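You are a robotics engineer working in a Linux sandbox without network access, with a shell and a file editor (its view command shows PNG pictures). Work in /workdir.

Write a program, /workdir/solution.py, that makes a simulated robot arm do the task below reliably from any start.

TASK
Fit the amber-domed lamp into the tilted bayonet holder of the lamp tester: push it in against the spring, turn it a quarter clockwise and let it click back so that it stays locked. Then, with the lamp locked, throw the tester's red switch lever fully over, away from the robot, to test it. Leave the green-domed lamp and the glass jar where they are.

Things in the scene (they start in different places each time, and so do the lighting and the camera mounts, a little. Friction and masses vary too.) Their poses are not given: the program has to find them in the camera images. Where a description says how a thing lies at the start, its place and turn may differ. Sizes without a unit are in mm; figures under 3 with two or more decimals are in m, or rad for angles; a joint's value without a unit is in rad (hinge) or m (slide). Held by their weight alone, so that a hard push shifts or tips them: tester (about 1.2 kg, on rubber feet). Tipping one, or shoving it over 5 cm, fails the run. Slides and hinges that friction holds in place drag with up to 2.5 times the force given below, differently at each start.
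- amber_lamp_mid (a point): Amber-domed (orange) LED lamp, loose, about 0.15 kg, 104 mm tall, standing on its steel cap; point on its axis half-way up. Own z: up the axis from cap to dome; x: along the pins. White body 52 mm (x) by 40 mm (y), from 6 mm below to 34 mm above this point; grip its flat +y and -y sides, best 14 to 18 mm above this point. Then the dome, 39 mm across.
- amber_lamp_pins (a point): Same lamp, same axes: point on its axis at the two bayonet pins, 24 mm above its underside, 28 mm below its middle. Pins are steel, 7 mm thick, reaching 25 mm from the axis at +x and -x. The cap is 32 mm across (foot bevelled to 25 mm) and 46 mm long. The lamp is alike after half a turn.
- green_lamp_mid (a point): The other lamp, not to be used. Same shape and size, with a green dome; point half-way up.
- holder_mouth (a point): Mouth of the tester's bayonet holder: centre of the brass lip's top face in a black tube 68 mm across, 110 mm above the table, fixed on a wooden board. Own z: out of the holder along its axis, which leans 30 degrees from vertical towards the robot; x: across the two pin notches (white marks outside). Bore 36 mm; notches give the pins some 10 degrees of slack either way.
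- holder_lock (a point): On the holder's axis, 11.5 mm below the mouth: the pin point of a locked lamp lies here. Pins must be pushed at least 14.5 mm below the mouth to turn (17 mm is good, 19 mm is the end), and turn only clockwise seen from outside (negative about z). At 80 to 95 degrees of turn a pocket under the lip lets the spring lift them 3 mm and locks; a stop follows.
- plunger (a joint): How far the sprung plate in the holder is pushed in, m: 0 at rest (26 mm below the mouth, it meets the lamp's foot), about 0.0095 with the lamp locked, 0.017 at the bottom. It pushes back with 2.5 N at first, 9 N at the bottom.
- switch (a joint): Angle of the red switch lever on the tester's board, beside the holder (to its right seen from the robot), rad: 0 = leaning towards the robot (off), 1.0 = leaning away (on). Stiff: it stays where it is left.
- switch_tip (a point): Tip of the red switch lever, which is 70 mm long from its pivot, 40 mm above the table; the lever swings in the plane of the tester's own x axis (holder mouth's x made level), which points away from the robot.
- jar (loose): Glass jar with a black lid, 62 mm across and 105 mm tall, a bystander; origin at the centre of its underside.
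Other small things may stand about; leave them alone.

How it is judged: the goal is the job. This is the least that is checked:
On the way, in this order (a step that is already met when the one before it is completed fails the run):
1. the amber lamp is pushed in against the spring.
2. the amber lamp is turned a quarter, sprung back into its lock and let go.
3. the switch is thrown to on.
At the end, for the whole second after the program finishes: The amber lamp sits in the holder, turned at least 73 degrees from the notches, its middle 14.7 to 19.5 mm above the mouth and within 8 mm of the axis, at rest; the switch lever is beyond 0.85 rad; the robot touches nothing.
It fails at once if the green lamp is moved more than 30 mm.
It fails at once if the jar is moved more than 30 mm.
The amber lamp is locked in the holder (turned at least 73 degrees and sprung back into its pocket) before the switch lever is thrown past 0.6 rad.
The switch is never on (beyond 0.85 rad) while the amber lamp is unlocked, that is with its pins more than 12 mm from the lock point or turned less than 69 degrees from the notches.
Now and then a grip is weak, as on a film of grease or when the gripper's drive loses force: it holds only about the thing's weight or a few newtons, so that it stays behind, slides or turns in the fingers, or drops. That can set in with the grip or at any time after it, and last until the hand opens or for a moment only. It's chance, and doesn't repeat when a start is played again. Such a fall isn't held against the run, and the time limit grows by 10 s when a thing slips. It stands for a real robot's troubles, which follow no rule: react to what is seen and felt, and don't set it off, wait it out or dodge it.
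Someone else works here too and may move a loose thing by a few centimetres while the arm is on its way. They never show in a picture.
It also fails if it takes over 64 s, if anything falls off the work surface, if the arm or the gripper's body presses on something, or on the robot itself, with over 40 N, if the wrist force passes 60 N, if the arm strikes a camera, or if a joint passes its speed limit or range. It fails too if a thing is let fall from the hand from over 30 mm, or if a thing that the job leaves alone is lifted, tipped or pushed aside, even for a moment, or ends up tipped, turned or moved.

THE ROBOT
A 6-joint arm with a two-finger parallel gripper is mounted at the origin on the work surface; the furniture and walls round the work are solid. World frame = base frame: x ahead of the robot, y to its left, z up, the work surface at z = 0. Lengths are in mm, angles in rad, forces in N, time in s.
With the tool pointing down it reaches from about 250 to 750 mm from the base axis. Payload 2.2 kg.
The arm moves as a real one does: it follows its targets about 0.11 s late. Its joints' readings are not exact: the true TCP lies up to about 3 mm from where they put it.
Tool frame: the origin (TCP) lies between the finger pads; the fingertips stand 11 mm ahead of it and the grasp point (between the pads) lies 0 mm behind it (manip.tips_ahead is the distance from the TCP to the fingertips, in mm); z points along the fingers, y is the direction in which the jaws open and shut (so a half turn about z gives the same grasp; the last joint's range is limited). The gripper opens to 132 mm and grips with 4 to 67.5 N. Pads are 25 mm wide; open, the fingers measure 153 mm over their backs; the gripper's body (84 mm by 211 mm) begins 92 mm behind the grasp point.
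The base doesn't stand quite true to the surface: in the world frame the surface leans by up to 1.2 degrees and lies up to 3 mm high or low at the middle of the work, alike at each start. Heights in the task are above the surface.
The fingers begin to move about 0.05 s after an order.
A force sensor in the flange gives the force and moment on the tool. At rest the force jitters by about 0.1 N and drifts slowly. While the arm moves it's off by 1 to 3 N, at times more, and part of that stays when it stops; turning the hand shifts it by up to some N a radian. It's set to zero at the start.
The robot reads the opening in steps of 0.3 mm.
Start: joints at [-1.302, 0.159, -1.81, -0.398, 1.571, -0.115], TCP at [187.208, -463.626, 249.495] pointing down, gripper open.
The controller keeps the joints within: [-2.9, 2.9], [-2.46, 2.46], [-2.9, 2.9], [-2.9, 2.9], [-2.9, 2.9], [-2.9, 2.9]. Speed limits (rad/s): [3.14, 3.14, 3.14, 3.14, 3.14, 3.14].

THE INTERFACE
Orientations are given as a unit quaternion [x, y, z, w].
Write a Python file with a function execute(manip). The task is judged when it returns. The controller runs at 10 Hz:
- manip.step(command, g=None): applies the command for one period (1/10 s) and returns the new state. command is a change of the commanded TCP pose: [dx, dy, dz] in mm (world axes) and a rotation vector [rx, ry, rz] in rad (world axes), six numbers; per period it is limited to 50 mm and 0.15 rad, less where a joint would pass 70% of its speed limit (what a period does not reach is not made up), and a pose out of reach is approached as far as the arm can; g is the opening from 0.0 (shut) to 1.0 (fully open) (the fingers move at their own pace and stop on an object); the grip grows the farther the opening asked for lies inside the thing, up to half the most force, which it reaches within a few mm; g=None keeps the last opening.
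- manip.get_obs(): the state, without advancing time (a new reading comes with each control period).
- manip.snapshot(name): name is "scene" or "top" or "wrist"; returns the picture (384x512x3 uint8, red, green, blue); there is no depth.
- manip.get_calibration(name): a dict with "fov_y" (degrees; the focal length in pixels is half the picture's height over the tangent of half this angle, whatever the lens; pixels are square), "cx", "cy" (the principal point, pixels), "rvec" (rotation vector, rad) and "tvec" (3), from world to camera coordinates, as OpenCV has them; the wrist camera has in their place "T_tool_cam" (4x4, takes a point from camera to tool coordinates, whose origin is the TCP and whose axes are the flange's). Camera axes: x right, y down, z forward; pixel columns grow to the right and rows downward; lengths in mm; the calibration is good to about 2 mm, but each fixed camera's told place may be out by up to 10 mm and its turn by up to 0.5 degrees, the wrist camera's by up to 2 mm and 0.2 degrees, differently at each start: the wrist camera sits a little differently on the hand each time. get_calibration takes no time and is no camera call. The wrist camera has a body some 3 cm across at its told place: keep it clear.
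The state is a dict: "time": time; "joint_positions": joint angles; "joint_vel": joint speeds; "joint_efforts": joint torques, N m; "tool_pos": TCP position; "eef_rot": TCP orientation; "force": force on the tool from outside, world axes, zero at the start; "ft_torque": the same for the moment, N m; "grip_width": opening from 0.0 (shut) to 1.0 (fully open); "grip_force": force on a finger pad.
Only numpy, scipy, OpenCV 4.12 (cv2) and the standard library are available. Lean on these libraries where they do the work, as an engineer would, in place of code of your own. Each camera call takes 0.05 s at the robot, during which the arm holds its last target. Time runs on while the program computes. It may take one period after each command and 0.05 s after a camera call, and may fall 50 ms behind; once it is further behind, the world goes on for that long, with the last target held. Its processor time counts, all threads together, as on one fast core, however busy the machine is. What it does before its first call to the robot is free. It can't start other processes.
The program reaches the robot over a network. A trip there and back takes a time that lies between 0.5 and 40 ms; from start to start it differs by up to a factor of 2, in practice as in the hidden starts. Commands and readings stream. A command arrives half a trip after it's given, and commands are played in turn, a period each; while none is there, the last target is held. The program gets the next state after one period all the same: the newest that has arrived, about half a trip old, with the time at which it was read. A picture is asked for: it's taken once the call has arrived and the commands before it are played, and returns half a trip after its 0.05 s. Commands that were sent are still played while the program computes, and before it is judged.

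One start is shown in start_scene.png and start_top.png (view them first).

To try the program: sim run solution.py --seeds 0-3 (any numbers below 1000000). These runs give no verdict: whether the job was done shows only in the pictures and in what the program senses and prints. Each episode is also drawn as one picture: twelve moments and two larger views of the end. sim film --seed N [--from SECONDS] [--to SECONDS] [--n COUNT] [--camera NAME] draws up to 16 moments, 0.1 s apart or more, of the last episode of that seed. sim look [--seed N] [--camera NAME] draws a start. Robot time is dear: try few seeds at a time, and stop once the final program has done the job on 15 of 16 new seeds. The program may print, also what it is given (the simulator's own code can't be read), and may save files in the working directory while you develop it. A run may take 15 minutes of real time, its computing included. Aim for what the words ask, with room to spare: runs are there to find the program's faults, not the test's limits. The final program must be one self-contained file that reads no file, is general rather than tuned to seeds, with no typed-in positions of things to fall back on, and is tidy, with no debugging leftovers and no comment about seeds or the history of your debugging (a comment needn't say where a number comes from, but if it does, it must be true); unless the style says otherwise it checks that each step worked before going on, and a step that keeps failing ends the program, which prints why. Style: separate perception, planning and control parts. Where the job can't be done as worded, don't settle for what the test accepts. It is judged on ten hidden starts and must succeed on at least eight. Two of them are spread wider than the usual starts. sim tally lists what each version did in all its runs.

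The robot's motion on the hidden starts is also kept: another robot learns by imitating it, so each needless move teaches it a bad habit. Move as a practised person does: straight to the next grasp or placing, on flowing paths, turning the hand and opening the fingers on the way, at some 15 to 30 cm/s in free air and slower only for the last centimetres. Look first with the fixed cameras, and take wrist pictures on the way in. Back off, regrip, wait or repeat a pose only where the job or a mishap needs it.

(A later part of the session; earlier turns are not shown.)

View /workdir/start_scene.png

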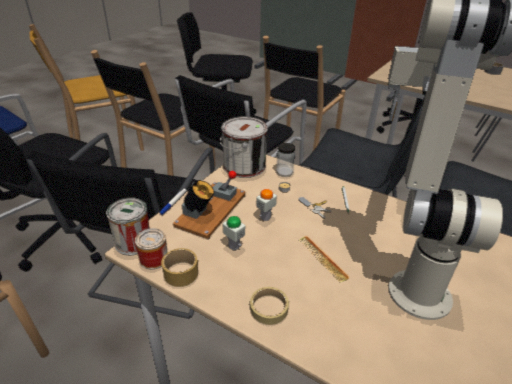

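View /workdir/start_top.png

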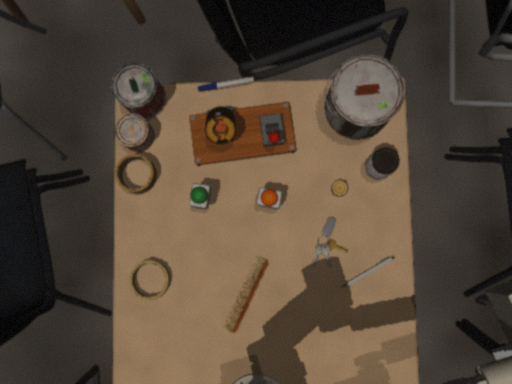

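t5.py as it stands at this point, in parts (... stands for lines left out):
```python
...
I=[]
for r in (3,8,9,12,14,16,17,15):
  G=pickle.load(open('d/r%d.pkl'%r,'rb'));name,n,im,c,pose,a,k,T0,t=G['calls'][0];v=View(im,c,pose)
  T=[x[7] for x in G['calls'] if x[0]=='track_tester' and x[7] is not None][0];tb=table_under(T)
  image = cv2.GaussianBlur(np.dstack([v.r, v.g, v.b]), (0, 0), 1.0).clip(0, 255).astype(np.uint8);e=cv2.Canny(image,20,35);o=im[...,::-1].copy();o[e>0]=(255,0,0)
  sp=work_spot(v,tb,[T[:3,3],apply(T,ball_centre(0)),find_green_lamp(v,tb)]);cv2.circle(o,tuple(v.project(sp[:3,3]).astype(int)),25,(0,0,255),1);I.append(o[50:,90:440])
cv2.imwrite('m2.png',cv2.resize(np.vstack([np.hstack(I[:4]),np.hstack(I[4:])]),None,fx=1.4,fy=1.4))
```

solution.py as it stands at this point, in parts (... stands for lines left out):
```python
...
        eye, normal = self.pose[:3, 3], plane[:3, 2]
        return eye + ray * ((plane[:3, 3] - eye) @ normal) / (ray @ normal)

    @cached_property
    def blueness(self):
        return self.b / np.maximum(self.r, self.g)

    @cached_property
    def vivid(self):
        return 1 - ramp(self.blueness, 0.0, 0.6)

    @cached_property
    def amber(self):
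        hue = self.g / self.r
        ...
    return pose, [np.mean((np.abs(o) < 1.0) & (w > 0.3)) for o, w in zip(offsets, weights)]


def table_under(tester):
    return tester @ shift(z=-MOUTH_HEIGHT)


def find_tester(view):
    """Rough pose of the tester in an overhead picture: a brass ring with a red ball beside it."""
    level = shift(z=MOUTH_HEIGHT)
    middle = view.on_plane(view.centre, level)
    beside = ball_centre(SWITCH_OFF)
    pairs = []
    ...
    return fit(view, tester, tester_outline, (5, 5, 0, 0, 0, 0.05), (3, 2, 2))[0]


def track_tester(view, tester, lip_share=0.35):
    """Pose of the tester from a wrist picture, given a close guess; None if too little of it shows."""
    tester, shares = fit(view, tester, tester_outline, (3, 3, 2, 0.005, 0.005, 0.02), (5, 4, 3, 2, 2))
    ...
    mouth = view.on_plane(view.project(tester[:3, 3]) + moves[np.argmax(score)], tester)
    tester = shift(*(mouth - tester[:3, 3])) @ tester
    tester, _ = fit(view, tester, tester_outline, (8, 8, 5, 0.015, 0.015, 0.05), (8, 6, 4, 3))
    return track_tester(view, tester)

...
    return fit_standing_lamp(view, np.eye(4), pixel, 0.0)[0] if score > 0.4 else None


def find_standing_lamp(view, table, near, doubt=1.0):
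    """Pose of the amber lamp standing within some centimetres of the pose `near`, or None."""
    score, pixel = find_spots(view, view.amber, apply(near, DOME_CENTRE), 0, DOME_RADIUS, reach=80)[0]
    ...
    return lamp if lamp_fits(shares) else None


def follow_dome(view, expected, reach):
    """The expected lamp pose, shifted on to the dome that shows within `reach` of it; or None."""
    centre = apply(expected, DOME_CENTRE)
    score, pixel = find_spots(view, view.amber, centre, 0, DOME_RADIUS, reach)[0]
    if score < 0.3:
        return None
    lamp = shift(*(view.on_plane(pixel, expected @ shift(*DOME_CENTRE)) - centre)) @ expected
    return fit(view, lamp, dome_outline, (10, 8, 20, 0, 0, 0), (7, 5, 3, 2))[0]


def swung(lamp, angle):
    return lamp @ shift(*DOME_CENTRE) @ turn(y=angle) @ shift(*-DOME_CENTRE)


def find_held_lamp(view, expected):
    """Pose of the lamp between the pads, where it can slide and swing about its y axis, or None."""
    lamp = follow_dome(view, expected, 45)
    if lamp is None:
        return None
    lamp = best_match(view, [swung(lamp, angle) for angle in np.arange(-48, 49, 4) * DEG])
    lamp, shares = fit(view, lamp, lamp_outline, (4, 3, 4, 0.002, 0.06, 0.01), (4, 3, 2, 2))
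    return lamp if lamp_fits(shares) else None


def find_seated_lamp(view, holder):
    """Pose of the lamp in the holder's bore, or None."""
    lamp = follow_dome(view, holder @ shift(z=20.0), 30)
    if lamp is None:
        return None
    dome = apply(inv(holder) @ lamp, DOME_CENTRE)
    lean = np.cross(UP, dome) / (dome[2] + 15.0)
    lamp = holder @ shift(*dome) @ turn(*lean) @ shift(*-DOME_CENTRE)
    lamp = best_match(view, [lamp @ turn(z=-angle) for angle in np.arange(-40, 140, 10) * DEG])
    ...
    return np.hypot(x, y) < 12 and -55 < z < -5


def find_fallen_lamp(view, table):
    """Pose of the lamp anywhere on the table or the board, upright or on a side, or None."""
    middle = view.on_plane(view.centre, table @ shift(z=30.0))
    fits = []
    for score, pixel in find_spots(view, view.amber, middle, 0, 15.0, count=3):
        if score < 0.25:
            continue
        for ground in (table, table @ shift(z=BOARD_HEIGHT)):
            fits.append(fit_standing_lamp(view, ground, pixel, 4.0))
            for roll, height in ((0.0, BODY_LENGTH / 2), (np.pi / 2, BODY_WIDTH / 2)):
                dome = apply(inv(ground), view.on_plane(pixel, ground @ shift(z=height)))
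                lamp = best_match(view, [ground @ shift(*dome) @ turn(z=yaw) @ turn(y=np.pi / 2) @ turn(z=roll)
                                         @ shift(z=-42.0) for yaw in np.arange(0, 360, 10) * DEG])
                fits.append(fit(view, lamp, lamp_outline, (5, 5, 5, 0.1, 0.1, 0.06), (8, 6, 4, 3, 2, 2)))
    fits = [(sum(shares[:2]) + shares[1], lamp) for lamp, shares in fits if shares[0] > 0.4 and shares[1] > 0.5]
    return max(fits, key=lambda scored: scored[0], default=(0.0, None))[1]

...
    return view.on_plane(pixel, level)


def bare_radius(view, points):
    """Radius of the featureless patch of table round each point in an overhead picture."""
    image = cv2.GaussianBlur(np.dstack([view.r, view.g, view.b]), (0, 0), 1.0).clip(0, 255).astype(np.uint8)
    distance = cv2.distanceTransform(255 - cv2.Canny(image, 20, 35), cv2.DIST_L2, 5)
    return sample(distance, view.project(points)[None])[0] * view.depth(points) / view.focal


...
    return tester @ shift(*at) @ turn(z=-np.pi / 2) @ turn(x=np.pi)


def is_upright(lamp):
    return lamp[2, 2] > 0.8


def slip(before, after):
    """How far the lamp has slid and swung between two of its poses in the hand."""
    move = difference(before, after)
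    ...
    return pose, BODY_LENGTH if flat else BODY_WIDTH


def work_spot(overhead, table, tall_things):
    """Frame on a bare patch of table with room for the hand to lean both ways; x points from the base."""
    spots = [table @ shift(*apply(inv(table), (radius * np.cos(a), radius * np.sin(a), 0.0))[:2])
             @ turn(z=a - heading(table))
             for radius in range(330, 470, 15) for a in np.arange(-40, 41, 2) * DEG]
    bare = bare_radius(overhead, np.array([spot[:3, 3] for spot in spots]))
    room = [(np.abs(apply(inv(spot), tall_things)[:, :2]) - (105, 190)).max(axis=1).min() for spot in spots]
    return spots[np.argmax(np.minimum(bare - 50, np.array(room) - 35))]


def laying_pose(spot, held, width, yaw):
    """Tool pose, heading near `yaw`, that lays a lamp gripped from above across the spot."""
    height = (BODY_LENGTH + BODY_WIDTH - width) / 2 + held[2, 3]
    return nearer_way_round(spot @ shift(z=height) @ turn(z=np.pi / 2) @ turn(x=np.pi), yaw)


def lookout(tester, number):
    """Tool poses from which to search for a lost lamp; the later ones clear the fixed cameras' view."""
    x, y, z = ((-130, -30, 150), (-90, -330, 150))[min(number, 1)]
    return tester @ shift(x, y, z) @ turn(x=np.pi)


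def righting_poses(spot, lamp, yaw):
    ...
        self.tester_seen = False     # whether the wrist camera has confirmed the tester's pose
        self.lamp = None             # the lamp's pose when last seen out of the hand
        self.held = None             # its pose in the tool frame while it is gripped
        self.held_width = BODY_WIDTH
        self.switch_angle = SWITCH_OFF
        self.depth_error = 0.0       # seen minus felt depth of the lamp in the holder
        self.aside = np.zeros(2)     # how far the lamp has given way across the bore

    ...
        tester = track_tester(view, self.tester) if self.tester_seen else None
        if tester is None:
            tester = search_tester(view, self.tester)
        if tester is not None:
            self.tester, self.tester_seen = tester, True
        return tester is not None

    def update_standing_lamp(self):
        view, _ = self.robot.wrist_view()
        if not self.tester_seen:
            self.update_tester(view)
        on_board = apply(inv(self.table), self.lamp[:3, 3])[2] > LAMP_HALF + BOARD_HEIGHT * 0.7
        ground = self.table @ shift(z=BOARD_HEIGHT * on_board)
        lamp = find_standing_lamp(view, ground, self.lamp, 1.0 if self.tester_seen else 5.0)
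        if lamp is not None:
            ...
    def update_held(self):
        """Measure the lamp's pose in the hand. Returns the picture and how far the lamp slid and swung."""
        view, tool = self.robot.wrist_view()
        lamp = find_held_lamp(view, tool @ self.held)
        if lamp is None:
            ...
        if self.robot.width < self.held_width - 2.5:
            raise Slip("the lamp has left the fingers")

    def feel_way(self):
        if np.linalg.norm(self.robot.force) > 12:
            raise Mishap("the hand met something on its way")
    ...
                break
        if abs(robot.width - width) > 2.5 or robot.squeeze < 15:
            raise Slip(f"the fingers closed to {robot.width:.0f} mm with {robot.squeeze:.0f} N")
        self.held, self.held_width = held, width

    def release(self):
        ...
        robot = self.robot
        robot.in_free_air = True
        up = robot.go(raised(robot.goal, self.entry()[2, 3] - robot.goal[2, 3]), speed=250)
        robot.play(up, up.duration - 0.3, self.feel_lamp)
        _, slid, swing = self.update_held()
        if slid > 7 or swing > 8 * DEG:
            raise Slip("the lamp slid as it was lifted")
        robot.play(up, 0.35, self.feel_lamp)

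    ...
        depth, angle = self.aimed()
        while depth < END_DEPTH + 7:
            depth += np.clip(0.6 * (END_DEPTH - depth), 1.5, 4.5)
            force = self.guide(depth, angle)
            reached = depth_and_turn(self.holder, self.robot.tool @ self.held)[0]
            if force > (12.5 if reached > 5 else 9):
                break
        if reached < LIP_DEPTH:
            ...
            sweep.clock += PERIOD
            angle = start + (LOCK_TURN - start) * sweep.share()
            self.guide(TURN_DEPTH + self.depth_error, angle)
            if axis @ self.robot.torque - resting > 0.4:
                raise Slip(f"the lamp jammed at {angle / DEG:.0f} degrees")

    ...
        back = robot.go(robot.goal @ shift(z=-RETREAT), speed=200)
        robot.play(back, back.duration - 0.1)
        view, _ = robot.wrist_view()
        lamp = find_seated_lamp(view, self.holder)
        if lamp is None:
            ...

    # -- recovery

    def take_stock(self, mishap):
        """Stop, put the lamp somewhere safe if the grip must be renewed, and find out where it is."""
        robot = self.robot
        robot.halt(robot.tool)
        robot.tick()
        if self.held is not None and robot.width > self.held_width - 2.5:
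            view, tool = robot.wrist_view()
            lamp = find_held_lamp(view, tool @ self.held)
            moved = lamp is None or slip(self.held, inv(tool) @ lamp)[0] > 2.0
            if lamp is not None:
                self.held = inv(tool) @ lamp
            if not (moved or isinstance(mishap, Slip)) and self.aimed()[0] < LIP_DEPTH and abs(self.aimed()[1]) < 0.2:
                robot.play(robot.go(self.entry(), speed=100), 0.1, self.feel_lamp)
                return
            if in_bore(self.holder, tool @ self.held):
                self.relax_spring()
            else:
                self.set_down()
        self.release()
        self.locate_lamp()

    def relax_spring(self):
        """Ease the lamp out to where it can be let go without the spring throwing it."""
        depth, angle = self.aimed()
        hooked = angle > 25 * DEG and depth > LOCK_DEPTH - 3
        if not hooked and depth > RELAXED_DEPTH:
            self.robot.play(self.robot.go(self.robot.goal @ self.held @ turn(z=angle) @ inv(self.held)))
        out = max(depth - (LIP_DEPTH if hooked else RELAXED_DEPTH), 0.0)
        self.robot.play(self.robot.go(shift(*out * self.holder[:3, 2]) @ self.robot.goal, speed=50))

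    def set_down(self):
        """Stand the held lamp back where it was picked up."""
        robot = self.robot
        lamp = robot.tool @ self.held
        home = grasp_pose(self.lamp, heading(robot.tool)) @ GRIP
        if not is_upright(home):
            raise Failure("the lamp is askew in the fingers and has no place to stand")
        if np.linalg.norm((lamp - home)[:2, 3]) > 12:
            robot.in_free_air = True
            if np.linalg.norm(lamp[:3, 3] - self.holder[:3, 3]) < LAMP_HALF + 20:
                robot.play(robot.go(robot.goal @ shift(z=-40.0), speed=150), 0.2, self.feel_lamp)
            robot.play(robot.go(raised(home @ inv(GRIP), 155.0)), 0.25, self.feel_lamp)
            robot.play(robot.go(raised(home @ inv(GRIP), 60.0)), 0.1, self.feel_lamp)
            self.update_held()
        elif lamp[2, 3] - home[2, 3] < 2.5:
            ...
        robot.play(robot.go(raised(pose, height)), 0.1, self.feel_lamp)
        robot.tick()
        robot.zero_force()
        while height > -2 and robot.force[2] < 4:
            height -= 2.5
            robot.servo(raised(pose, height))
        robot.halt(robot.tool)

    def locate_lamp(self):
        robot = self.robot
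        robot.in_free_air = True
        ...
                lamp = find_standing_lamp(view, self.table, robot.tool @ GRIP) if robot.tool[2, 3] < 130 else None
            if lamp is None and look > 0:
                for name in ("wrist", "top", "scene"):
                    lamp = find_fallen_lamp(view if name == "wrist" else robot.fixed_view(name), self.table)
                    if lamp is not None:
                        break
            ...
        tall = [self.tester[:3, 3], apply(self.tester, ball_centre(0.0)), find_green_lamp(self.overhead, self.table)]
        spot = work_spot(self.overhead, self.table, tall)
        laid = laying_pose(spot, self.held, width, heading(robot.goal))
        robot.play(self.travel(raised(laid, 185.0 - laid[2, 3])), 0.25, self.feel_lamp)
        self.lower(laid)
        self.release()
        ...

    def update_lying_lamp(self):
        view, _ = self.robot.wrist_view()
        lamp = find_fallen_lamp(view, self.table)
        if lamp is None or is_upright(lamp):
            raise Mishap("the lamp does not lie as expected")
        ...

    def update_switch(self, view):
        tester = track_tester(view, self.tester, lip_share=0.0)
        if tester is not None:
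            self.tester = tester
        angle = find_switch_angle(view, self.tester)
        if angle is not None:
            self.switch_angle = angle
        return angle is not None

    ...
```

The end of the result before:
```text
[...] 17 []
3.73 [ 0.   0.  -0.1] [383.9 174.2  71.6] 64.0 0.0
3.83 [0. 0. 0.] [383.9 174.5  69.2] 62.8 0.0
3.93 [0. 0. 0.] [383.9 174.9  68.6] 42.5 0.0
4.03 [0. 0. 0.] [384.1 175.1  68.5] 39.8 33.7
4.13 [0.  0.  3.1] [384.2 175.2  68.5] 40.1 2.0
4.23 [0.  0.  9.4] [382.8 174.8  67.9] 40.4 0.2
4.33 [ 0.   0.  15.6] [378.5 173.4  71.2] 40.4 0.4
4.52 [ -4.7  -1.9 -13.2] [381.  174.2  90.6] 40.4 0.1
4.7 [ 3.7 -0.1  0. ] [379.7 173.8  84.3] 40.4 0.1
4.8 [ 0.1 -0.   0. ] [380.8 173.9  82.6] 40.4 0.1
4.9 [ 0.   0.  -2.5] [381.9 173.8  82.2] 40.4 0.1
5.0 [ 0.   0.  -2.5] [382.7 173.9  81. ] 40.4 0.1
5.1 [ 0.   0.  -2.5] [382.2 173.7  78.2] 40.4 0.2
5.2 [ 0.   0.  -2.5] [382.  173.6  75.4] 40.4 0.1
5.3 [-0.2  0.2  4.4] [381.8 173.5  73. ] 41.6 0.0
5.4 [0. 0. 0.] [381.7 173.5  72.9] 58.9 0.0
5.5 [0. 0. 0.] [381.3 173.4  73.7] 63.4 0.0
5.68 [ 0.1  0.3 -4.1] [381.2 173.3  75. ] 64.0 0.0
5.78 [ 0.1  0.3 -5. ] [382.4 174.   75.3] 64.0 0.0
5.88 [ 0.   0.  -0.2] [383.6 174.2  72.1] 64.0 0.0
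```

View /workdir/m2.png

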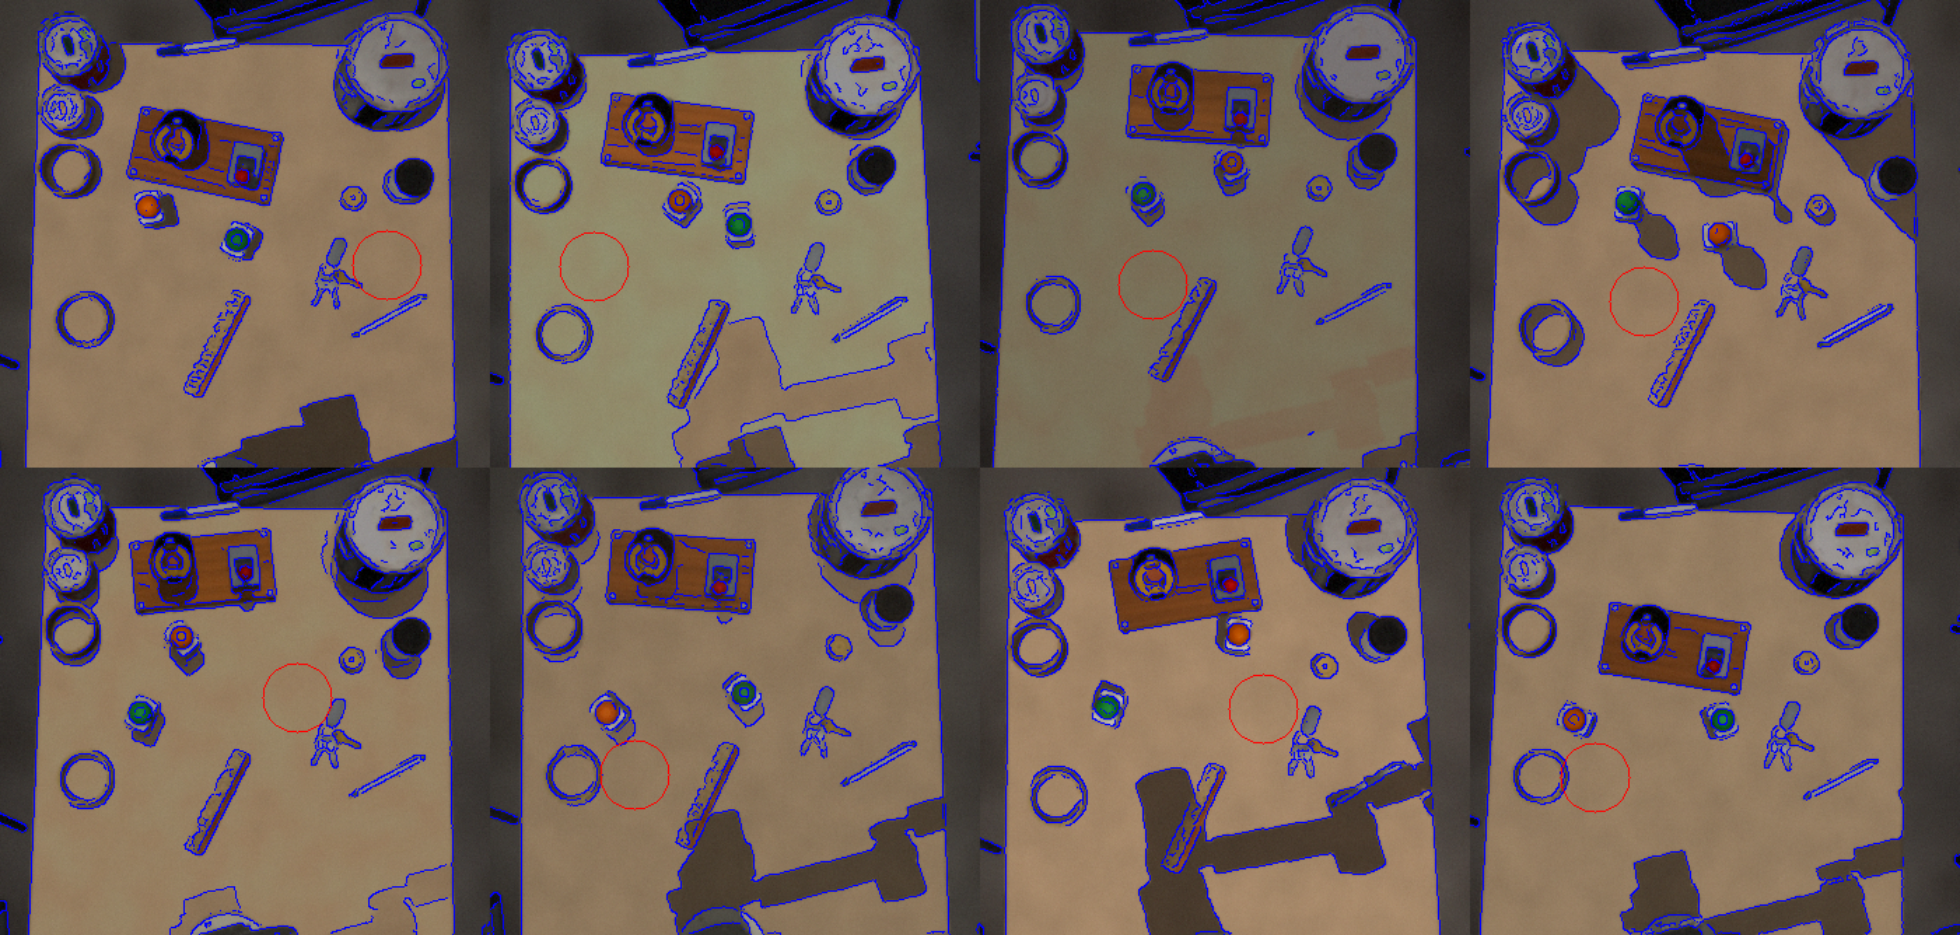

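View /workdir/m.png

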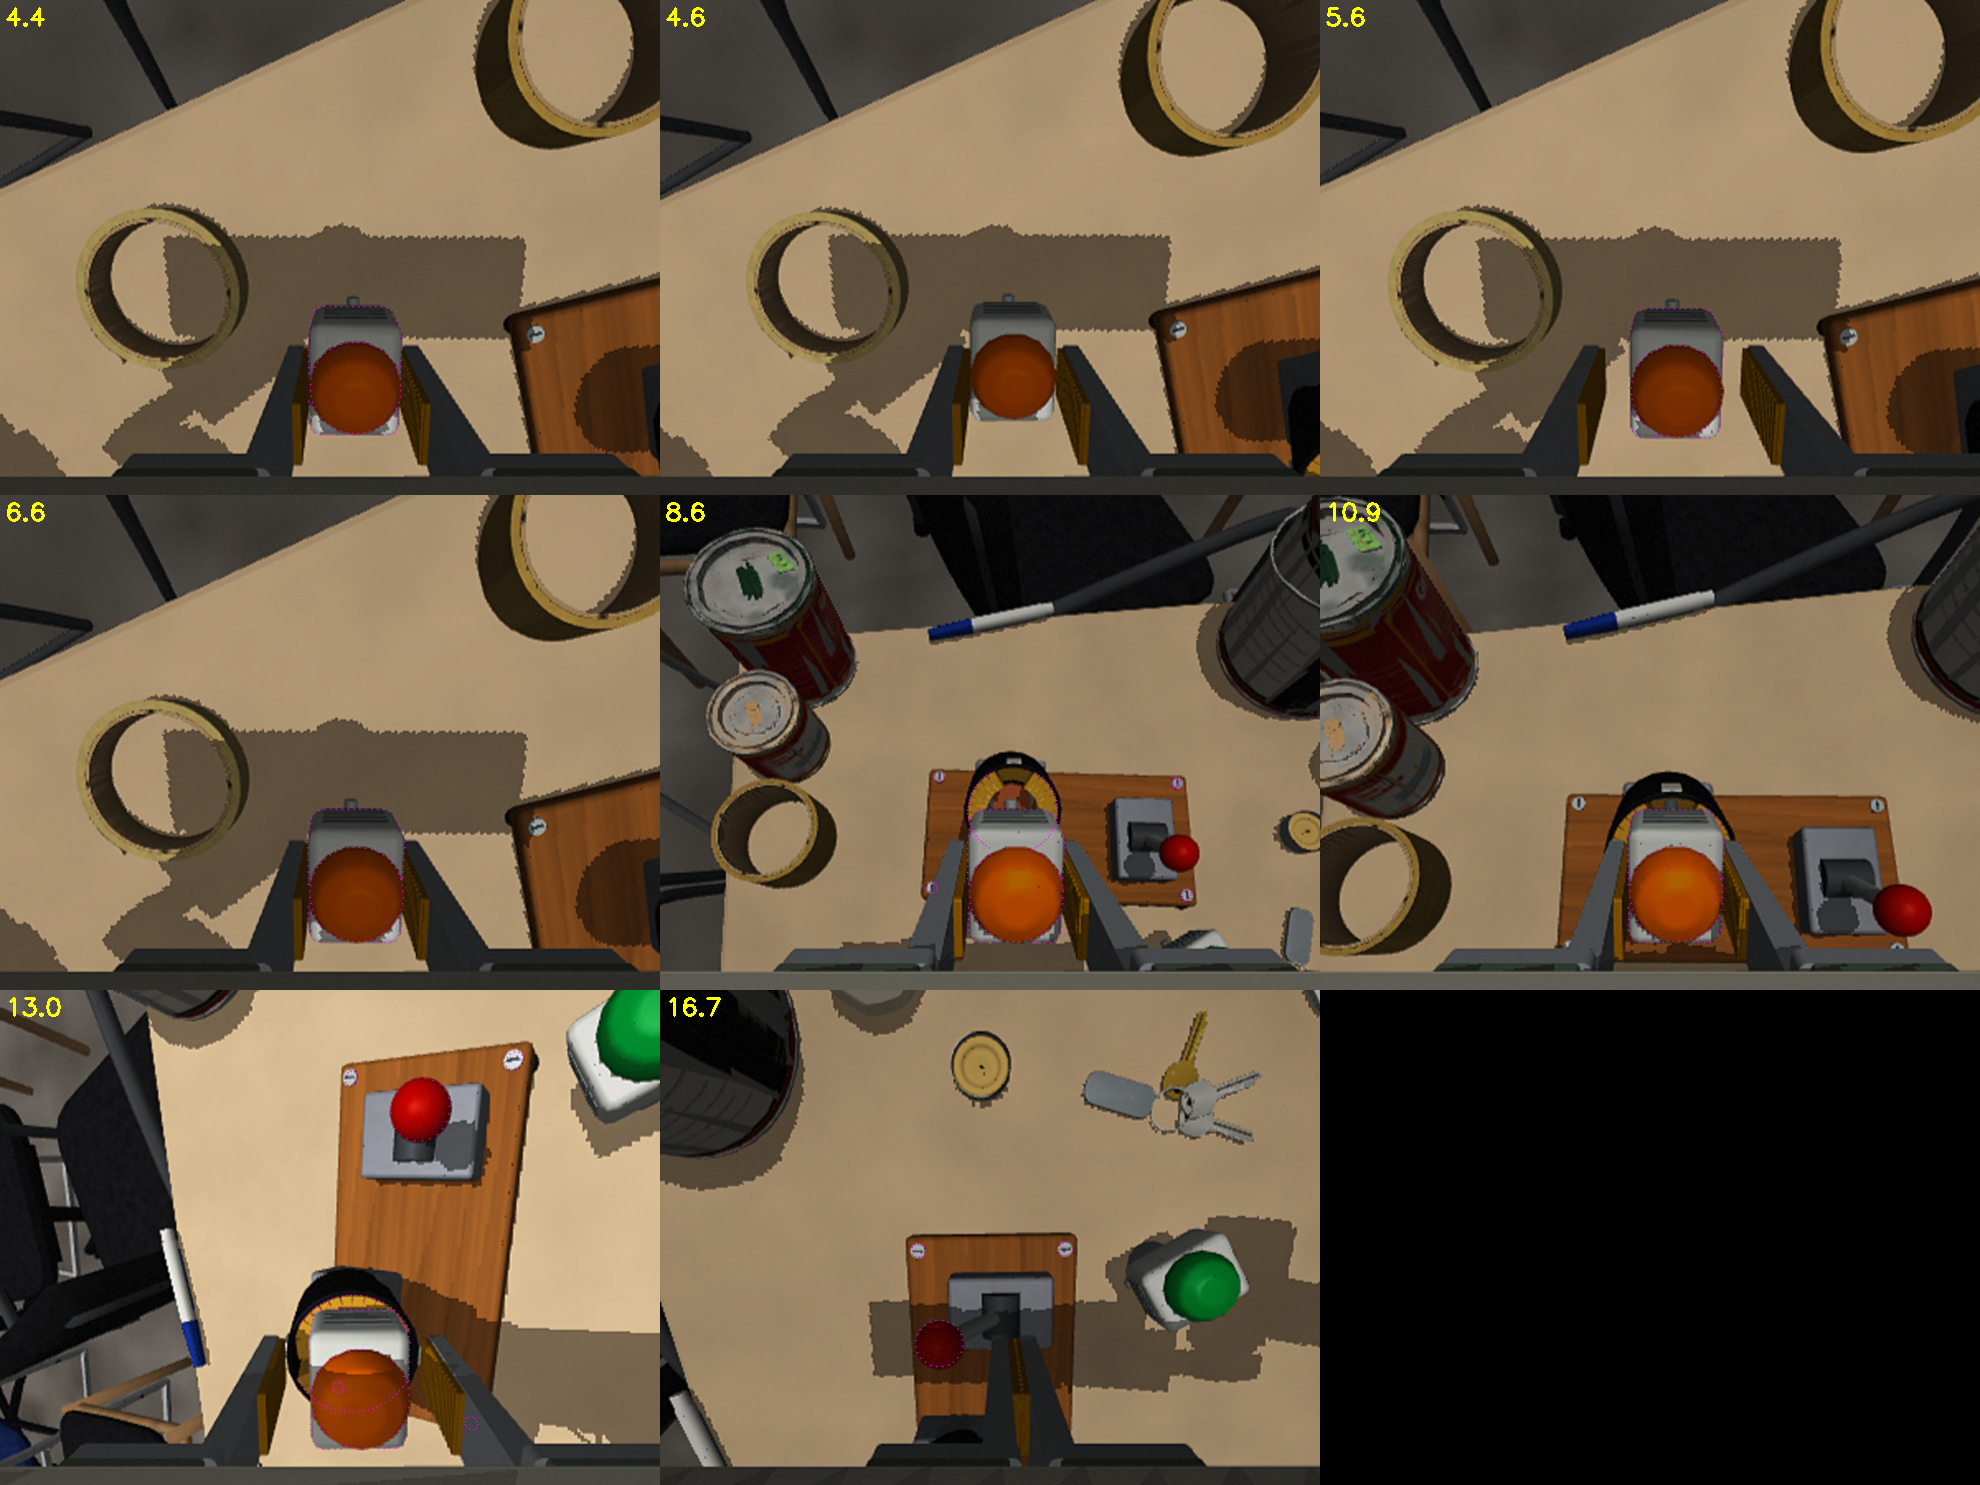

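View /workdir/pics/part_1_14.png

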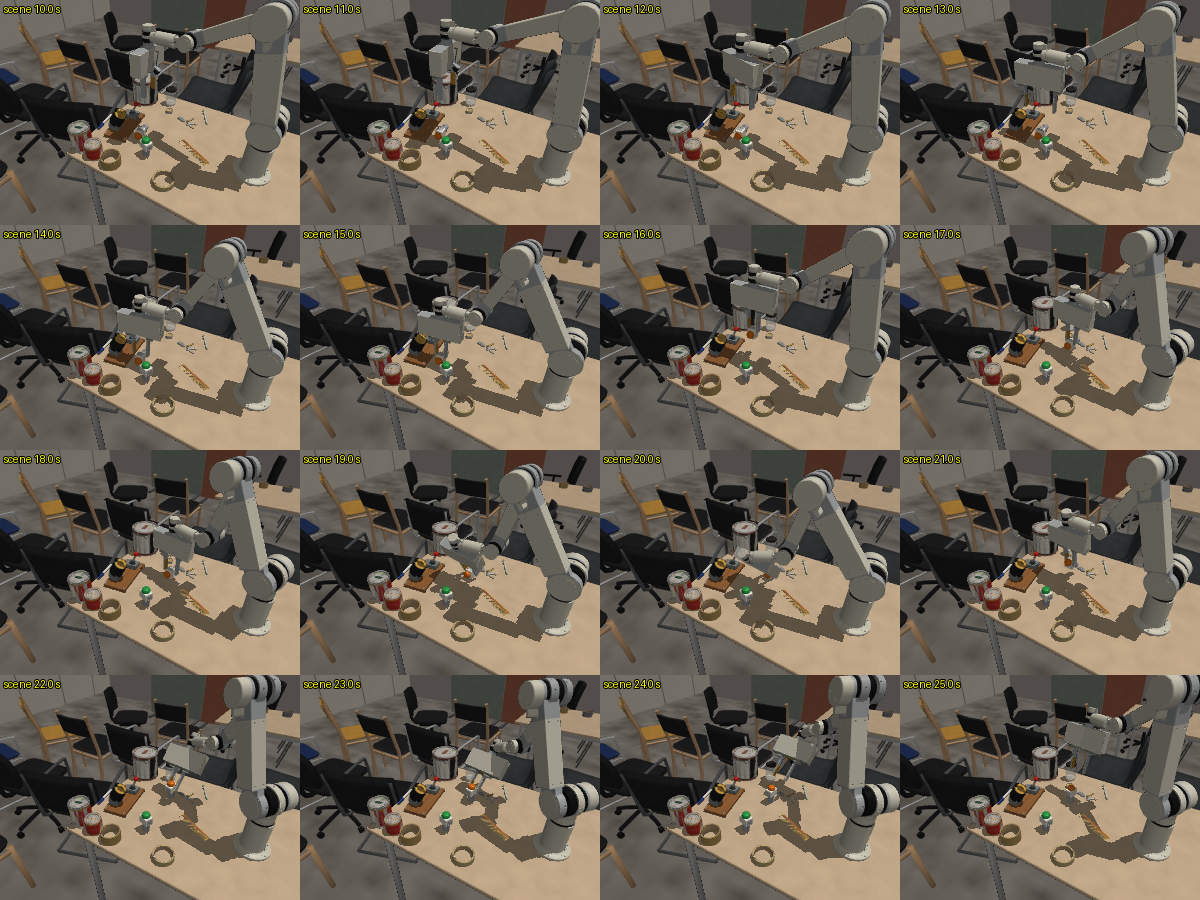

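```bash
cd /workdir; python3 - <<'E'
def rep(s,a,b):
    assert s.count(a)==1,(a,s.count(a));return s.replace(a,b)
def cut(s,a,b,new):
    i=s.index(a);j=s.index(b,i);return s[:i]+new+s[j:]
s=open('part1.py').read()
s=rep(s,'''    @cached_property
    def white(''','''    @cached_property
    def dark(self):
        return ramp(self.r / np.median(self.r[self.r > self.r.mean()]), 0.5, 0.3)

    @cached_property
    def white(''')
s=rep(s,"def table_under(tester):\n    return tester @ shift(z=-MOUTH_HEIGHT)\n",'''def table_under(tester):
    return tester @ shift(z=-MOUTH_HEIGHT)


def over_board(tester, point, margin):
    at, corners = apply(inv(tester), point)[:2], np.array(SCREWS)[:, :2]
    return (at > corners.min(axis=0) - margin).all() and (at < corners.max(axis=0) + margin).all()
''')
open('part1.py','w').write(s)

s=open('part2.py').read()
s=cut(s,"def follow_dome","def find_seated_lamp",'''def follow_dome(view, expected, reach):
    """The expected lamp pose, shifted on to the dome that shows within `reach` of it; or None."""
    score, pixel = find_spots(view, view.amber, apply(expected, DOME_CENTRE), 0, DOME_RADIUS * 0.85, reach)[0]
    if score < 0.3:
        return None
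    best = (0.0, None)
    for along in (0.0, -20.0, 20.0):
        centre = view.on_plane(pixel, expected @ shift(*DOME_CENTRE + UP * along))
        start = shift(*centre - apply(expected, DOME_CENTRE)) @ expected
        lamp, (share,) = fit(view, start, dome_outline, (10, 8, 20, 0, 0, 0), (9, 6, 4, 2))
        best = max(best, (share, lamp), key=lambda scored: scored[0])
        if share > 0.8:
            break
    return best[1]


def swung(lamp, angle):
    return lamp @ shift(*DOME_CENTRE) @ turn(y=angle) @ shift(*-DOME_CENTRE)


def find_held_lamp(view, expected):
    """Pose of the lamp between the pads, where it can slide and swing about its y axis, or None."""
    lamp = follow_dome(view, expected, 45)
    if lamp is None:
        return None
    lamp = best_match(view, [swung(lamp, angle) for angle in np.arange(-48, 49, 4) * DEG])
    lamp, shares = fit(view, lamp, lamp_outline, (4, 3, 4, 0.002, 0.06, 0.01), (4, 3, 2, 2))
    return lamp if lamp_fits(shares) else None


''')
s=rep(s,"def find_fallen_lamp(view, table):","def find_fallen_lamp(view, tester):")
s=rep(s,'''    middle = view.on_plane(view.centre, table @ shift(z=30.0))
''','''    table = table_under(tester)
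    low = table @ shift(z=35.0)
''')
s=rep(s,"view.amber, middle, 0, 15.0, count=3)","view.amber, view.on_plane(view.centre, low), 0, 14.0, count=4)")
s=rep(s,'''        for ground in (table, table @ shift(z=BOARD_HEIGHT)):
''','''        near_board = over_board(tester, view.on_plane(pixel, low), 30.0)
        for ground in [table] + [table @ shift(z=BOARD_HEIGHT)] * bool(near_board):
''')
s=cut(s,"    fits = [(sum(shares","def bare_radius",'''    fits = [(shares[0] + 2 * shares[1] + sum(shares[2:]) * (not is_upright(lamp)), lamp) for lamp, shares in fits
            if shares[0] > 0.4 and shares[1] > 0.5]
    return max(fits, key=lambda scored: scored[0], default=(0.0, None))[1]


def is_upright(lamp):
    return lamp[2, 2] > 0.8


def find_tall_things(view, tester):
    """Tops of the holder, the lever, the green lamp and dark round things such as the jar, from overhead."""
    level = tester @ shift(z=-10.0)
    spots = (find_spots(view, view.green, level[:3, 3], 0, DOME_RADIUS)
             + find_spots(view, view.dark, level[:3, 3], 0, 31.0, count=2))
    return [tester[:3, 3], apply(tester, ball_centre(0.0))] + [view.on_plane(pixel, level) for _, pixel in spots]


''')
s=cut(s,'''def is_upright(lamp):
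    return lamp[2, 2] > 0.8


def slip''',"def slip","")
s=rep(s,'''    return sample(distance, view.project(points)[None])[0] * view''','''    return sample(distance, view.project(points)) * view''')
s=cut(s,"def work_spot","def lookout",'''def work_spot(overhead, table, tall_things):
    """Frame on a bare patch of table where the lamp can lie along x, with room for the hand to lean."""
    spots = [table @ shift(*apply(inv(table), (radius * np.cos(a), radius * np.sin(a), 0.0))[:2])
             @ turn(z=a - heading(table) + side * DEG)
             for radius in range(330, 480, 15) for a in np.arange(-34, 35, 2) * DEG
             for side in (-110, -90, 90, 110)]
    footprint, radii = [(-35, 0, 0), (0, 0, 0), (35, 0, 0)], (22, 42, 35)
    bare = (bare_radius(overhead, np.array([apply(spot, footprint) for spot in spots])) - radii).min(axis=1)
    room = [(np.abs(apply(inv(spot), tall_things)[:, :2] - (40, 0)) - (165, 105)).max(axis=1).min() - 30
            for spot in spots]
    return spots[np.argmax(np.minimum(bare, room))]


def laying_pose(spot, held, width):
    """Tool pose that lays a lamp gripped from above on the spot, dome along its x axis."""
    tool = turn(z=np.pi * (held[0, 2] < 0)) @ turn(x=np.pi)
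    height = (BODY_LENGTH + BODY_WIDTH - width) / 2
    return spot @ shift(z=height) @ tool @ shift(*-held[:3, 3])


''')
open('part2.py','w').write(s)

s=open('part3.py').read()
s=s.replace('''robot.fixed_view(name), self.table)''','''robot.fixed_view(name), self.tester)''').replace("find_fallen_lamp(view, self.table)","find_fallen_lamp(view, self.tester)")
s=rep(s,'''        self.held_width = BODY_WIDTH
''','''        self.held_width = BODY_WIDTH
        self.weak_readings = 0
''')
s=rep(s,'''    def feel_way(self):''','''    def feel_grip(self):
        self.feel_lamp()
        self.weak_readings = self.weak_readings + 1 if self.robot.squeeze < 10 else 0
        if self.weak_readings >= 2:
            raise Slip("the grip has lost its force")

    def feel_way(self):''')
s=rep(s,"self.held, self.held_width = held, width","self.held, self.held_width, self.weak_readings = held, width, 0")
i=s.index("    def lift");j=s.index("    def guide");s=s[:i]+s[i:j].replace("self.feel_lamp","self.feel_grip").replace("slid > 7","slid > 6.5")+s[j:]
s=rep(s,'''            force = self.guide(depth, angle)
''','''            force = self.guide(depth, angle)
            self.feel_grip()
''')
s=rep(s,"if axis @ self.robot.torque - resting > 0.4:","if axis @ self.robot.torque - resting > 0.4 or self.robot.width > BODY_WIDTH + 5:")
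s=cut(s,"    def take_stock","    def set_down",'''    def take_stock(self, mishap):
        """Stop, put the lamp somewhere safe if the grip must be renewed, and find out where it is."""
        robot = self.robot
        robot.halt(robot.tool)
        robot.tick()
        if self.held is not None and robot.width > self.held_width - 2.5:
            view, tool = robot.wrist_view()
            lamp = find_held_lamp(view, tool @ self.held)
            firm = lamp is not None and slip(tool @ self.held, lamp)[0] < 2.0 and not isinstance(mishap, Slip)
            if lamp is not None:
                self.held = inv(tool) @ lamp
            if firm and abs(self.aimed()[1]) < 0.2:
                robot.play(robot.go(self.entry(), speed=100), 0.1, self.feel_lamp)
                return
            if in_bore(self.holder, tool @ self.held):
                self.leave_in_holder()
            elif lamp is not None or follow_dome(view, tool @ self.held, 45) is not None:
                self.set_down()
        if self.held is not None or robot.width < BODY_WIDTH + CLEARANCE:
            self.release()
        self.locate_lamp()

    def leave_in_holder(self):
        """Ease off until the spring cannot throw the lamp, let go, and draw back a little to see it."""
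        robot = self.robot
        depth, angle = self.aimed()
        hooked = angle > 25 * DEG and depth > LOCK_DEPTH - 3
        if not hooked and depth > RELAXED_DEPTH:
            robot.play(robot.go(robot.goal @ self.held @ turn(z=angle) @ inv(self.held)))
            angle = 0.0
            while depth > RELAXED_DEPTH and self.holder[:3, 2] @ robot.force > 4:
                depth -= 2.5
                robot.servo(shift(*2.5 * self.holder[:3, 2]) @ robot.goal)
        self.release()
        sag = (0.0, 0.0) if hooked else (-8.0, 0.0)
        robot.play(robot.go(lamp_in_holder(self.holder, depth - 10, angle, sag) @ inv(GRIP), speed=120))

''')
s=rep(s,"raised(home @ inv(GRIP), 155.0))","raised(home @ inv(GRIP), 155.0), speed=220)")
s=rep(s,"raised(home @ inv(GRIP), 60.0))","raised(home @ inv(GRIP), 60.0), speed=220)")
s=cut(s,"        while height > -2 and","    def locate_lamp",'''        for height in np.r_[np.arange(height - 3, -2, -3), -2, -2]:
            robot.servo(raised(pose, height))
            if robot.force[2] > 6:
                robot.halt(robot.tool)
                break

''')
s=cut(s,"        tall = [","        robot.play(self.travel(raised(laid",'''        spot = work_spot(self.overhead, self.table, find_tall_things(self.overhead, self.tester))
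        laid = laying_pose(spot, self.held, width)
''')
s=rep(s,'''        if tester is not None:
            self.tester, self.tester_seen = tester, True
''','''        if tester is not None:
            if not self.tester_seen:
                # The wrist camera is the better calibrated, so the first picture is shifted to agree with it.
                self.overhead.pose = shift(*tester[:3, 3] - self.tester[:3, 3]) @ self.overhead.pose
            self.tester, self.tester_seen = tester, True
''')
open('part3.py','w').write(s)
E
cat part1.py part2.py part3.py > solution.py
python3 - <<'E'
s=open('/workdir/t5.py').read()
s=s.replace("tb=table_under(T)","tb=table_under(T);v.pose=shift(*T[:3,3]-T0[:3,3])@v.pose;tall=find_tall_things(v,T)").replace("[T[:3,3],apply(T,ball_centre(0)),find_green_lamp(v,tb)]","tall").replace("cv2.circle(o,tuple(v.project(sp[:3,3]).astype(int)),25,(0,0,255),1)","[cv2.circle(o,tuple(v.project(p).astype(int)),5,(0,255,255),-1) for p in tall];[cv2.polylines(o,[v.project(apply(sp,b)).astype('int32')],True,(0,0,255)) for b in ([(-52,-20,0),(52,-26,0),(52,26,0),(-52,20,0)],[(-125,-105,100),(205,-105,100),(205,105,100),(-125,105,100)])]")
open('/workdir/t5.py','w').write(s)
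E
python3 t5.py
cat > t6.py <<'E'
exec(open('solution.py').read());import pickle,glob,time
of=fit
def fit(*a):
    global sh;o=of(*a);sh=o[1];return o
for r in range(3,len(glob.glob('d/r*'))):
  G=pickle.load(open('d/r%d.pkl'%r,'rb'));T=None;line=[]
  for name,n,im,c,pose,a,k,out,t in G['calls']:
    if name=='track_tester' and out is not None:T=out
    if name in('find_held_lamp','find_seated_lamp','find_standing_lamp','find_fallen_lamp') and n=='wrist':
      if name=='find_fallen_lamp':a=(T,)
      t0=time.time();sh=[];o=globals()[name](View(im,c,pose),*a,**k);dt=time.time()-t0
      d='' if o is None and out is None else 'NEW' if out is None else 'LOST' if o is None else '%.1f'%slip(o,out)[0]
      line.append('%s%s %s %dms'%(name[5:8],np.round(sh[:2],1),d,dt*1000))
  print(r,' | '.join(line))
E
OMP_NUM_THREADS=1 python3 t6.py
```

View /workdir/m2.png

```text
3 sta[1.  0.8] 0.0 18ms | sta[1. 1.] 0.0 15ms | hel[0.9 0.9] 0.0 21ms | hel[0.9 0.9] 0.0 21ms | hel[0.9 0.9] 0.0 22ms | sea[1. 1.] 0.0 19ms
4 sta[1.  0.9] 0.0 17ms | sta[1. 1.] 0.0 15ms | hel[0.9 0.9] 0.0 22ms | hel[0.9 0.9] 0.0 22ms | hel[0.9 0.9] 0.0 22ms | sea[1.  0.9] 0.0 20ms
5 sta[1.  0.9] 0.0 15ms | sta[1. 1.] 0.0 13ms | hel[0.9 0.9] 0.0 20ms | hel[1.  0.9] 0.0 21ms | hel[0.9 0.9] 0.0 20ms | sea[1.  0.9] 0.0 17ms
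6 sta[0.9 0.9] 0.0 16ms | sta[1.  0.9] 0.0 15ms | hel[0.9 0.9] 0.0 22ms | hel[0.9 0.9] 0.0 22ms | hel[0.9 0.9] 0.0 22ms | sea[1. 1.] 0.0 19ms
7 sta[1.  0.9] 0.0 15ms | sta[1.  0.9] 0.0 13ms | hel[0.9 0.9] 0.0 19ms | hel[0.9 0.9] 0.0 19ms | hel[0.9 0.9] 0.0 19ms | sea[1. 1.] 0.0 17ms
8 sta[0.8 0.7] 0.0 15ms | sta[1. 1.] 0.0 15ms | hel[0.9 0.9] 0.0 21ms | hel[1.  0.9] 0.0 21ms | hel[1.  0.9] 0.0 20ms | sea[1. 1.] 0.0 18ms
9 sta[1. 1.] 0.0 15ms | sta[1. 1.] 0.0 14ms | hel[0.9 0.9] 0.0 21ms | hel[0.9 0.9] 0.0 20ms | hel[0.9 0.9] 0.0 21ms | sea[0.9 1. ] 0.0 18ms
10 sta[1. 1.] 0.0 16ms | sta[1. 1.] 0.0 15ms | hel[0.9 1. ] 0.0 21ms | hel[0.9 0.9] 0.0 20ms | hel[0.8 0.9] 0.0 20ms | sea[0.9 1. ] 0.0 18ms
11 sta[1.  0.9] 0.0 14ms | sta[1. 1.] 0.0 13ms | hel[0.9 0.9] 0.0 20ms | hel[0.1 0.1] LOST 23ms | hel[0.8 0.9] 0.0 20ms | sea[1. 1.] 0.0 17ms
12 sta[0.6 0.3] 0.0 14ms | sta[1. 1.] 0.0 13ms | hel[0.9 0.9] 0.0 20ms | hel[0.9 0.9] 0.0 20ms | hel[0.9 0.9] 0.0 20ms | sea[1. 1.] 0.0 17ms
13 sta[1.  0.6] 0.0 14ms | sta[1. 1.] 0.0 13ms | hel[0.9 0.9] 0.0 19ms | hel[0.9 0.9] 0.0 19ms | hel[0.9 0.9] 0.0 19ms | sea[0.9 1. ] 0.0 17ms
14 sta[0.9 0.9] 0.0 13ms | sta[1. 1.] 0.0 13ms | hel[0.9 0.9] 0.0 19ms | hel[1.  0.9] 0.0 19ms | hel[1.  0.9] 0.0 19ms | sea[1. 1.] 0.0 17ms
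15 sta[1. 1.] 0.0 13ms | sta[1. 1.] 0.0 13ms | hel[0.9 0.9] 0.0 19ms | hel[1. 1.] NEW 19ms | sea[]  0ms | sta[1. 1.] 0.0 14ms | hel[0.9 0.9] 0.0 19ms | hel[0.9 1. ] 0.0 19ms | hel[0.9 1. ] 0.0 19ms | sea[0.9 1. ] 0.0 17ms
16 sta[1.  0.9] 0.0 13ms | sta[1. 1.] 0.0 13ms | hel[0.9 0.9] 0.0 20ms | hel[1.  0.9] 0.0 19ms | hel[0.1 0.1] LOST 22ms | hel[0.8 0.7] 0.0 20ms | sea[0.5 0.5] 11.3 20ms | hel[1.  0.5] 0.0 20ms | hel[1.  0.9] 0.0 20ms | sea[1.  0.9] 0.0 17ms
17 sta[1.  0.8] 0.0 14ms | sta[1. 1.] 0.0 13ms | hel[0.9 0.9] 0.0 20ms | hel[]  2ms | hel[]  2ms | hel[]  2ms | hel[]  2ms | sea[]  0ms | sta[]  3ms | sea[]  1ms | fal[0.3 0. ] 0.0 309ms | fal[0.2 0.1] 14.4 248ms | fal[0.7 0.2] 0.0 70ms | sta[1. 1.] 0.0 13ms | sta[1. 1.] 0.0 13ms | hel[1.  0.9] 0.0 20ms | hel[1.  0.9] 0.0 20ms | hel[1. 1.] 0.0 20ms | sea[1. 1.] 0.0 18ms
```

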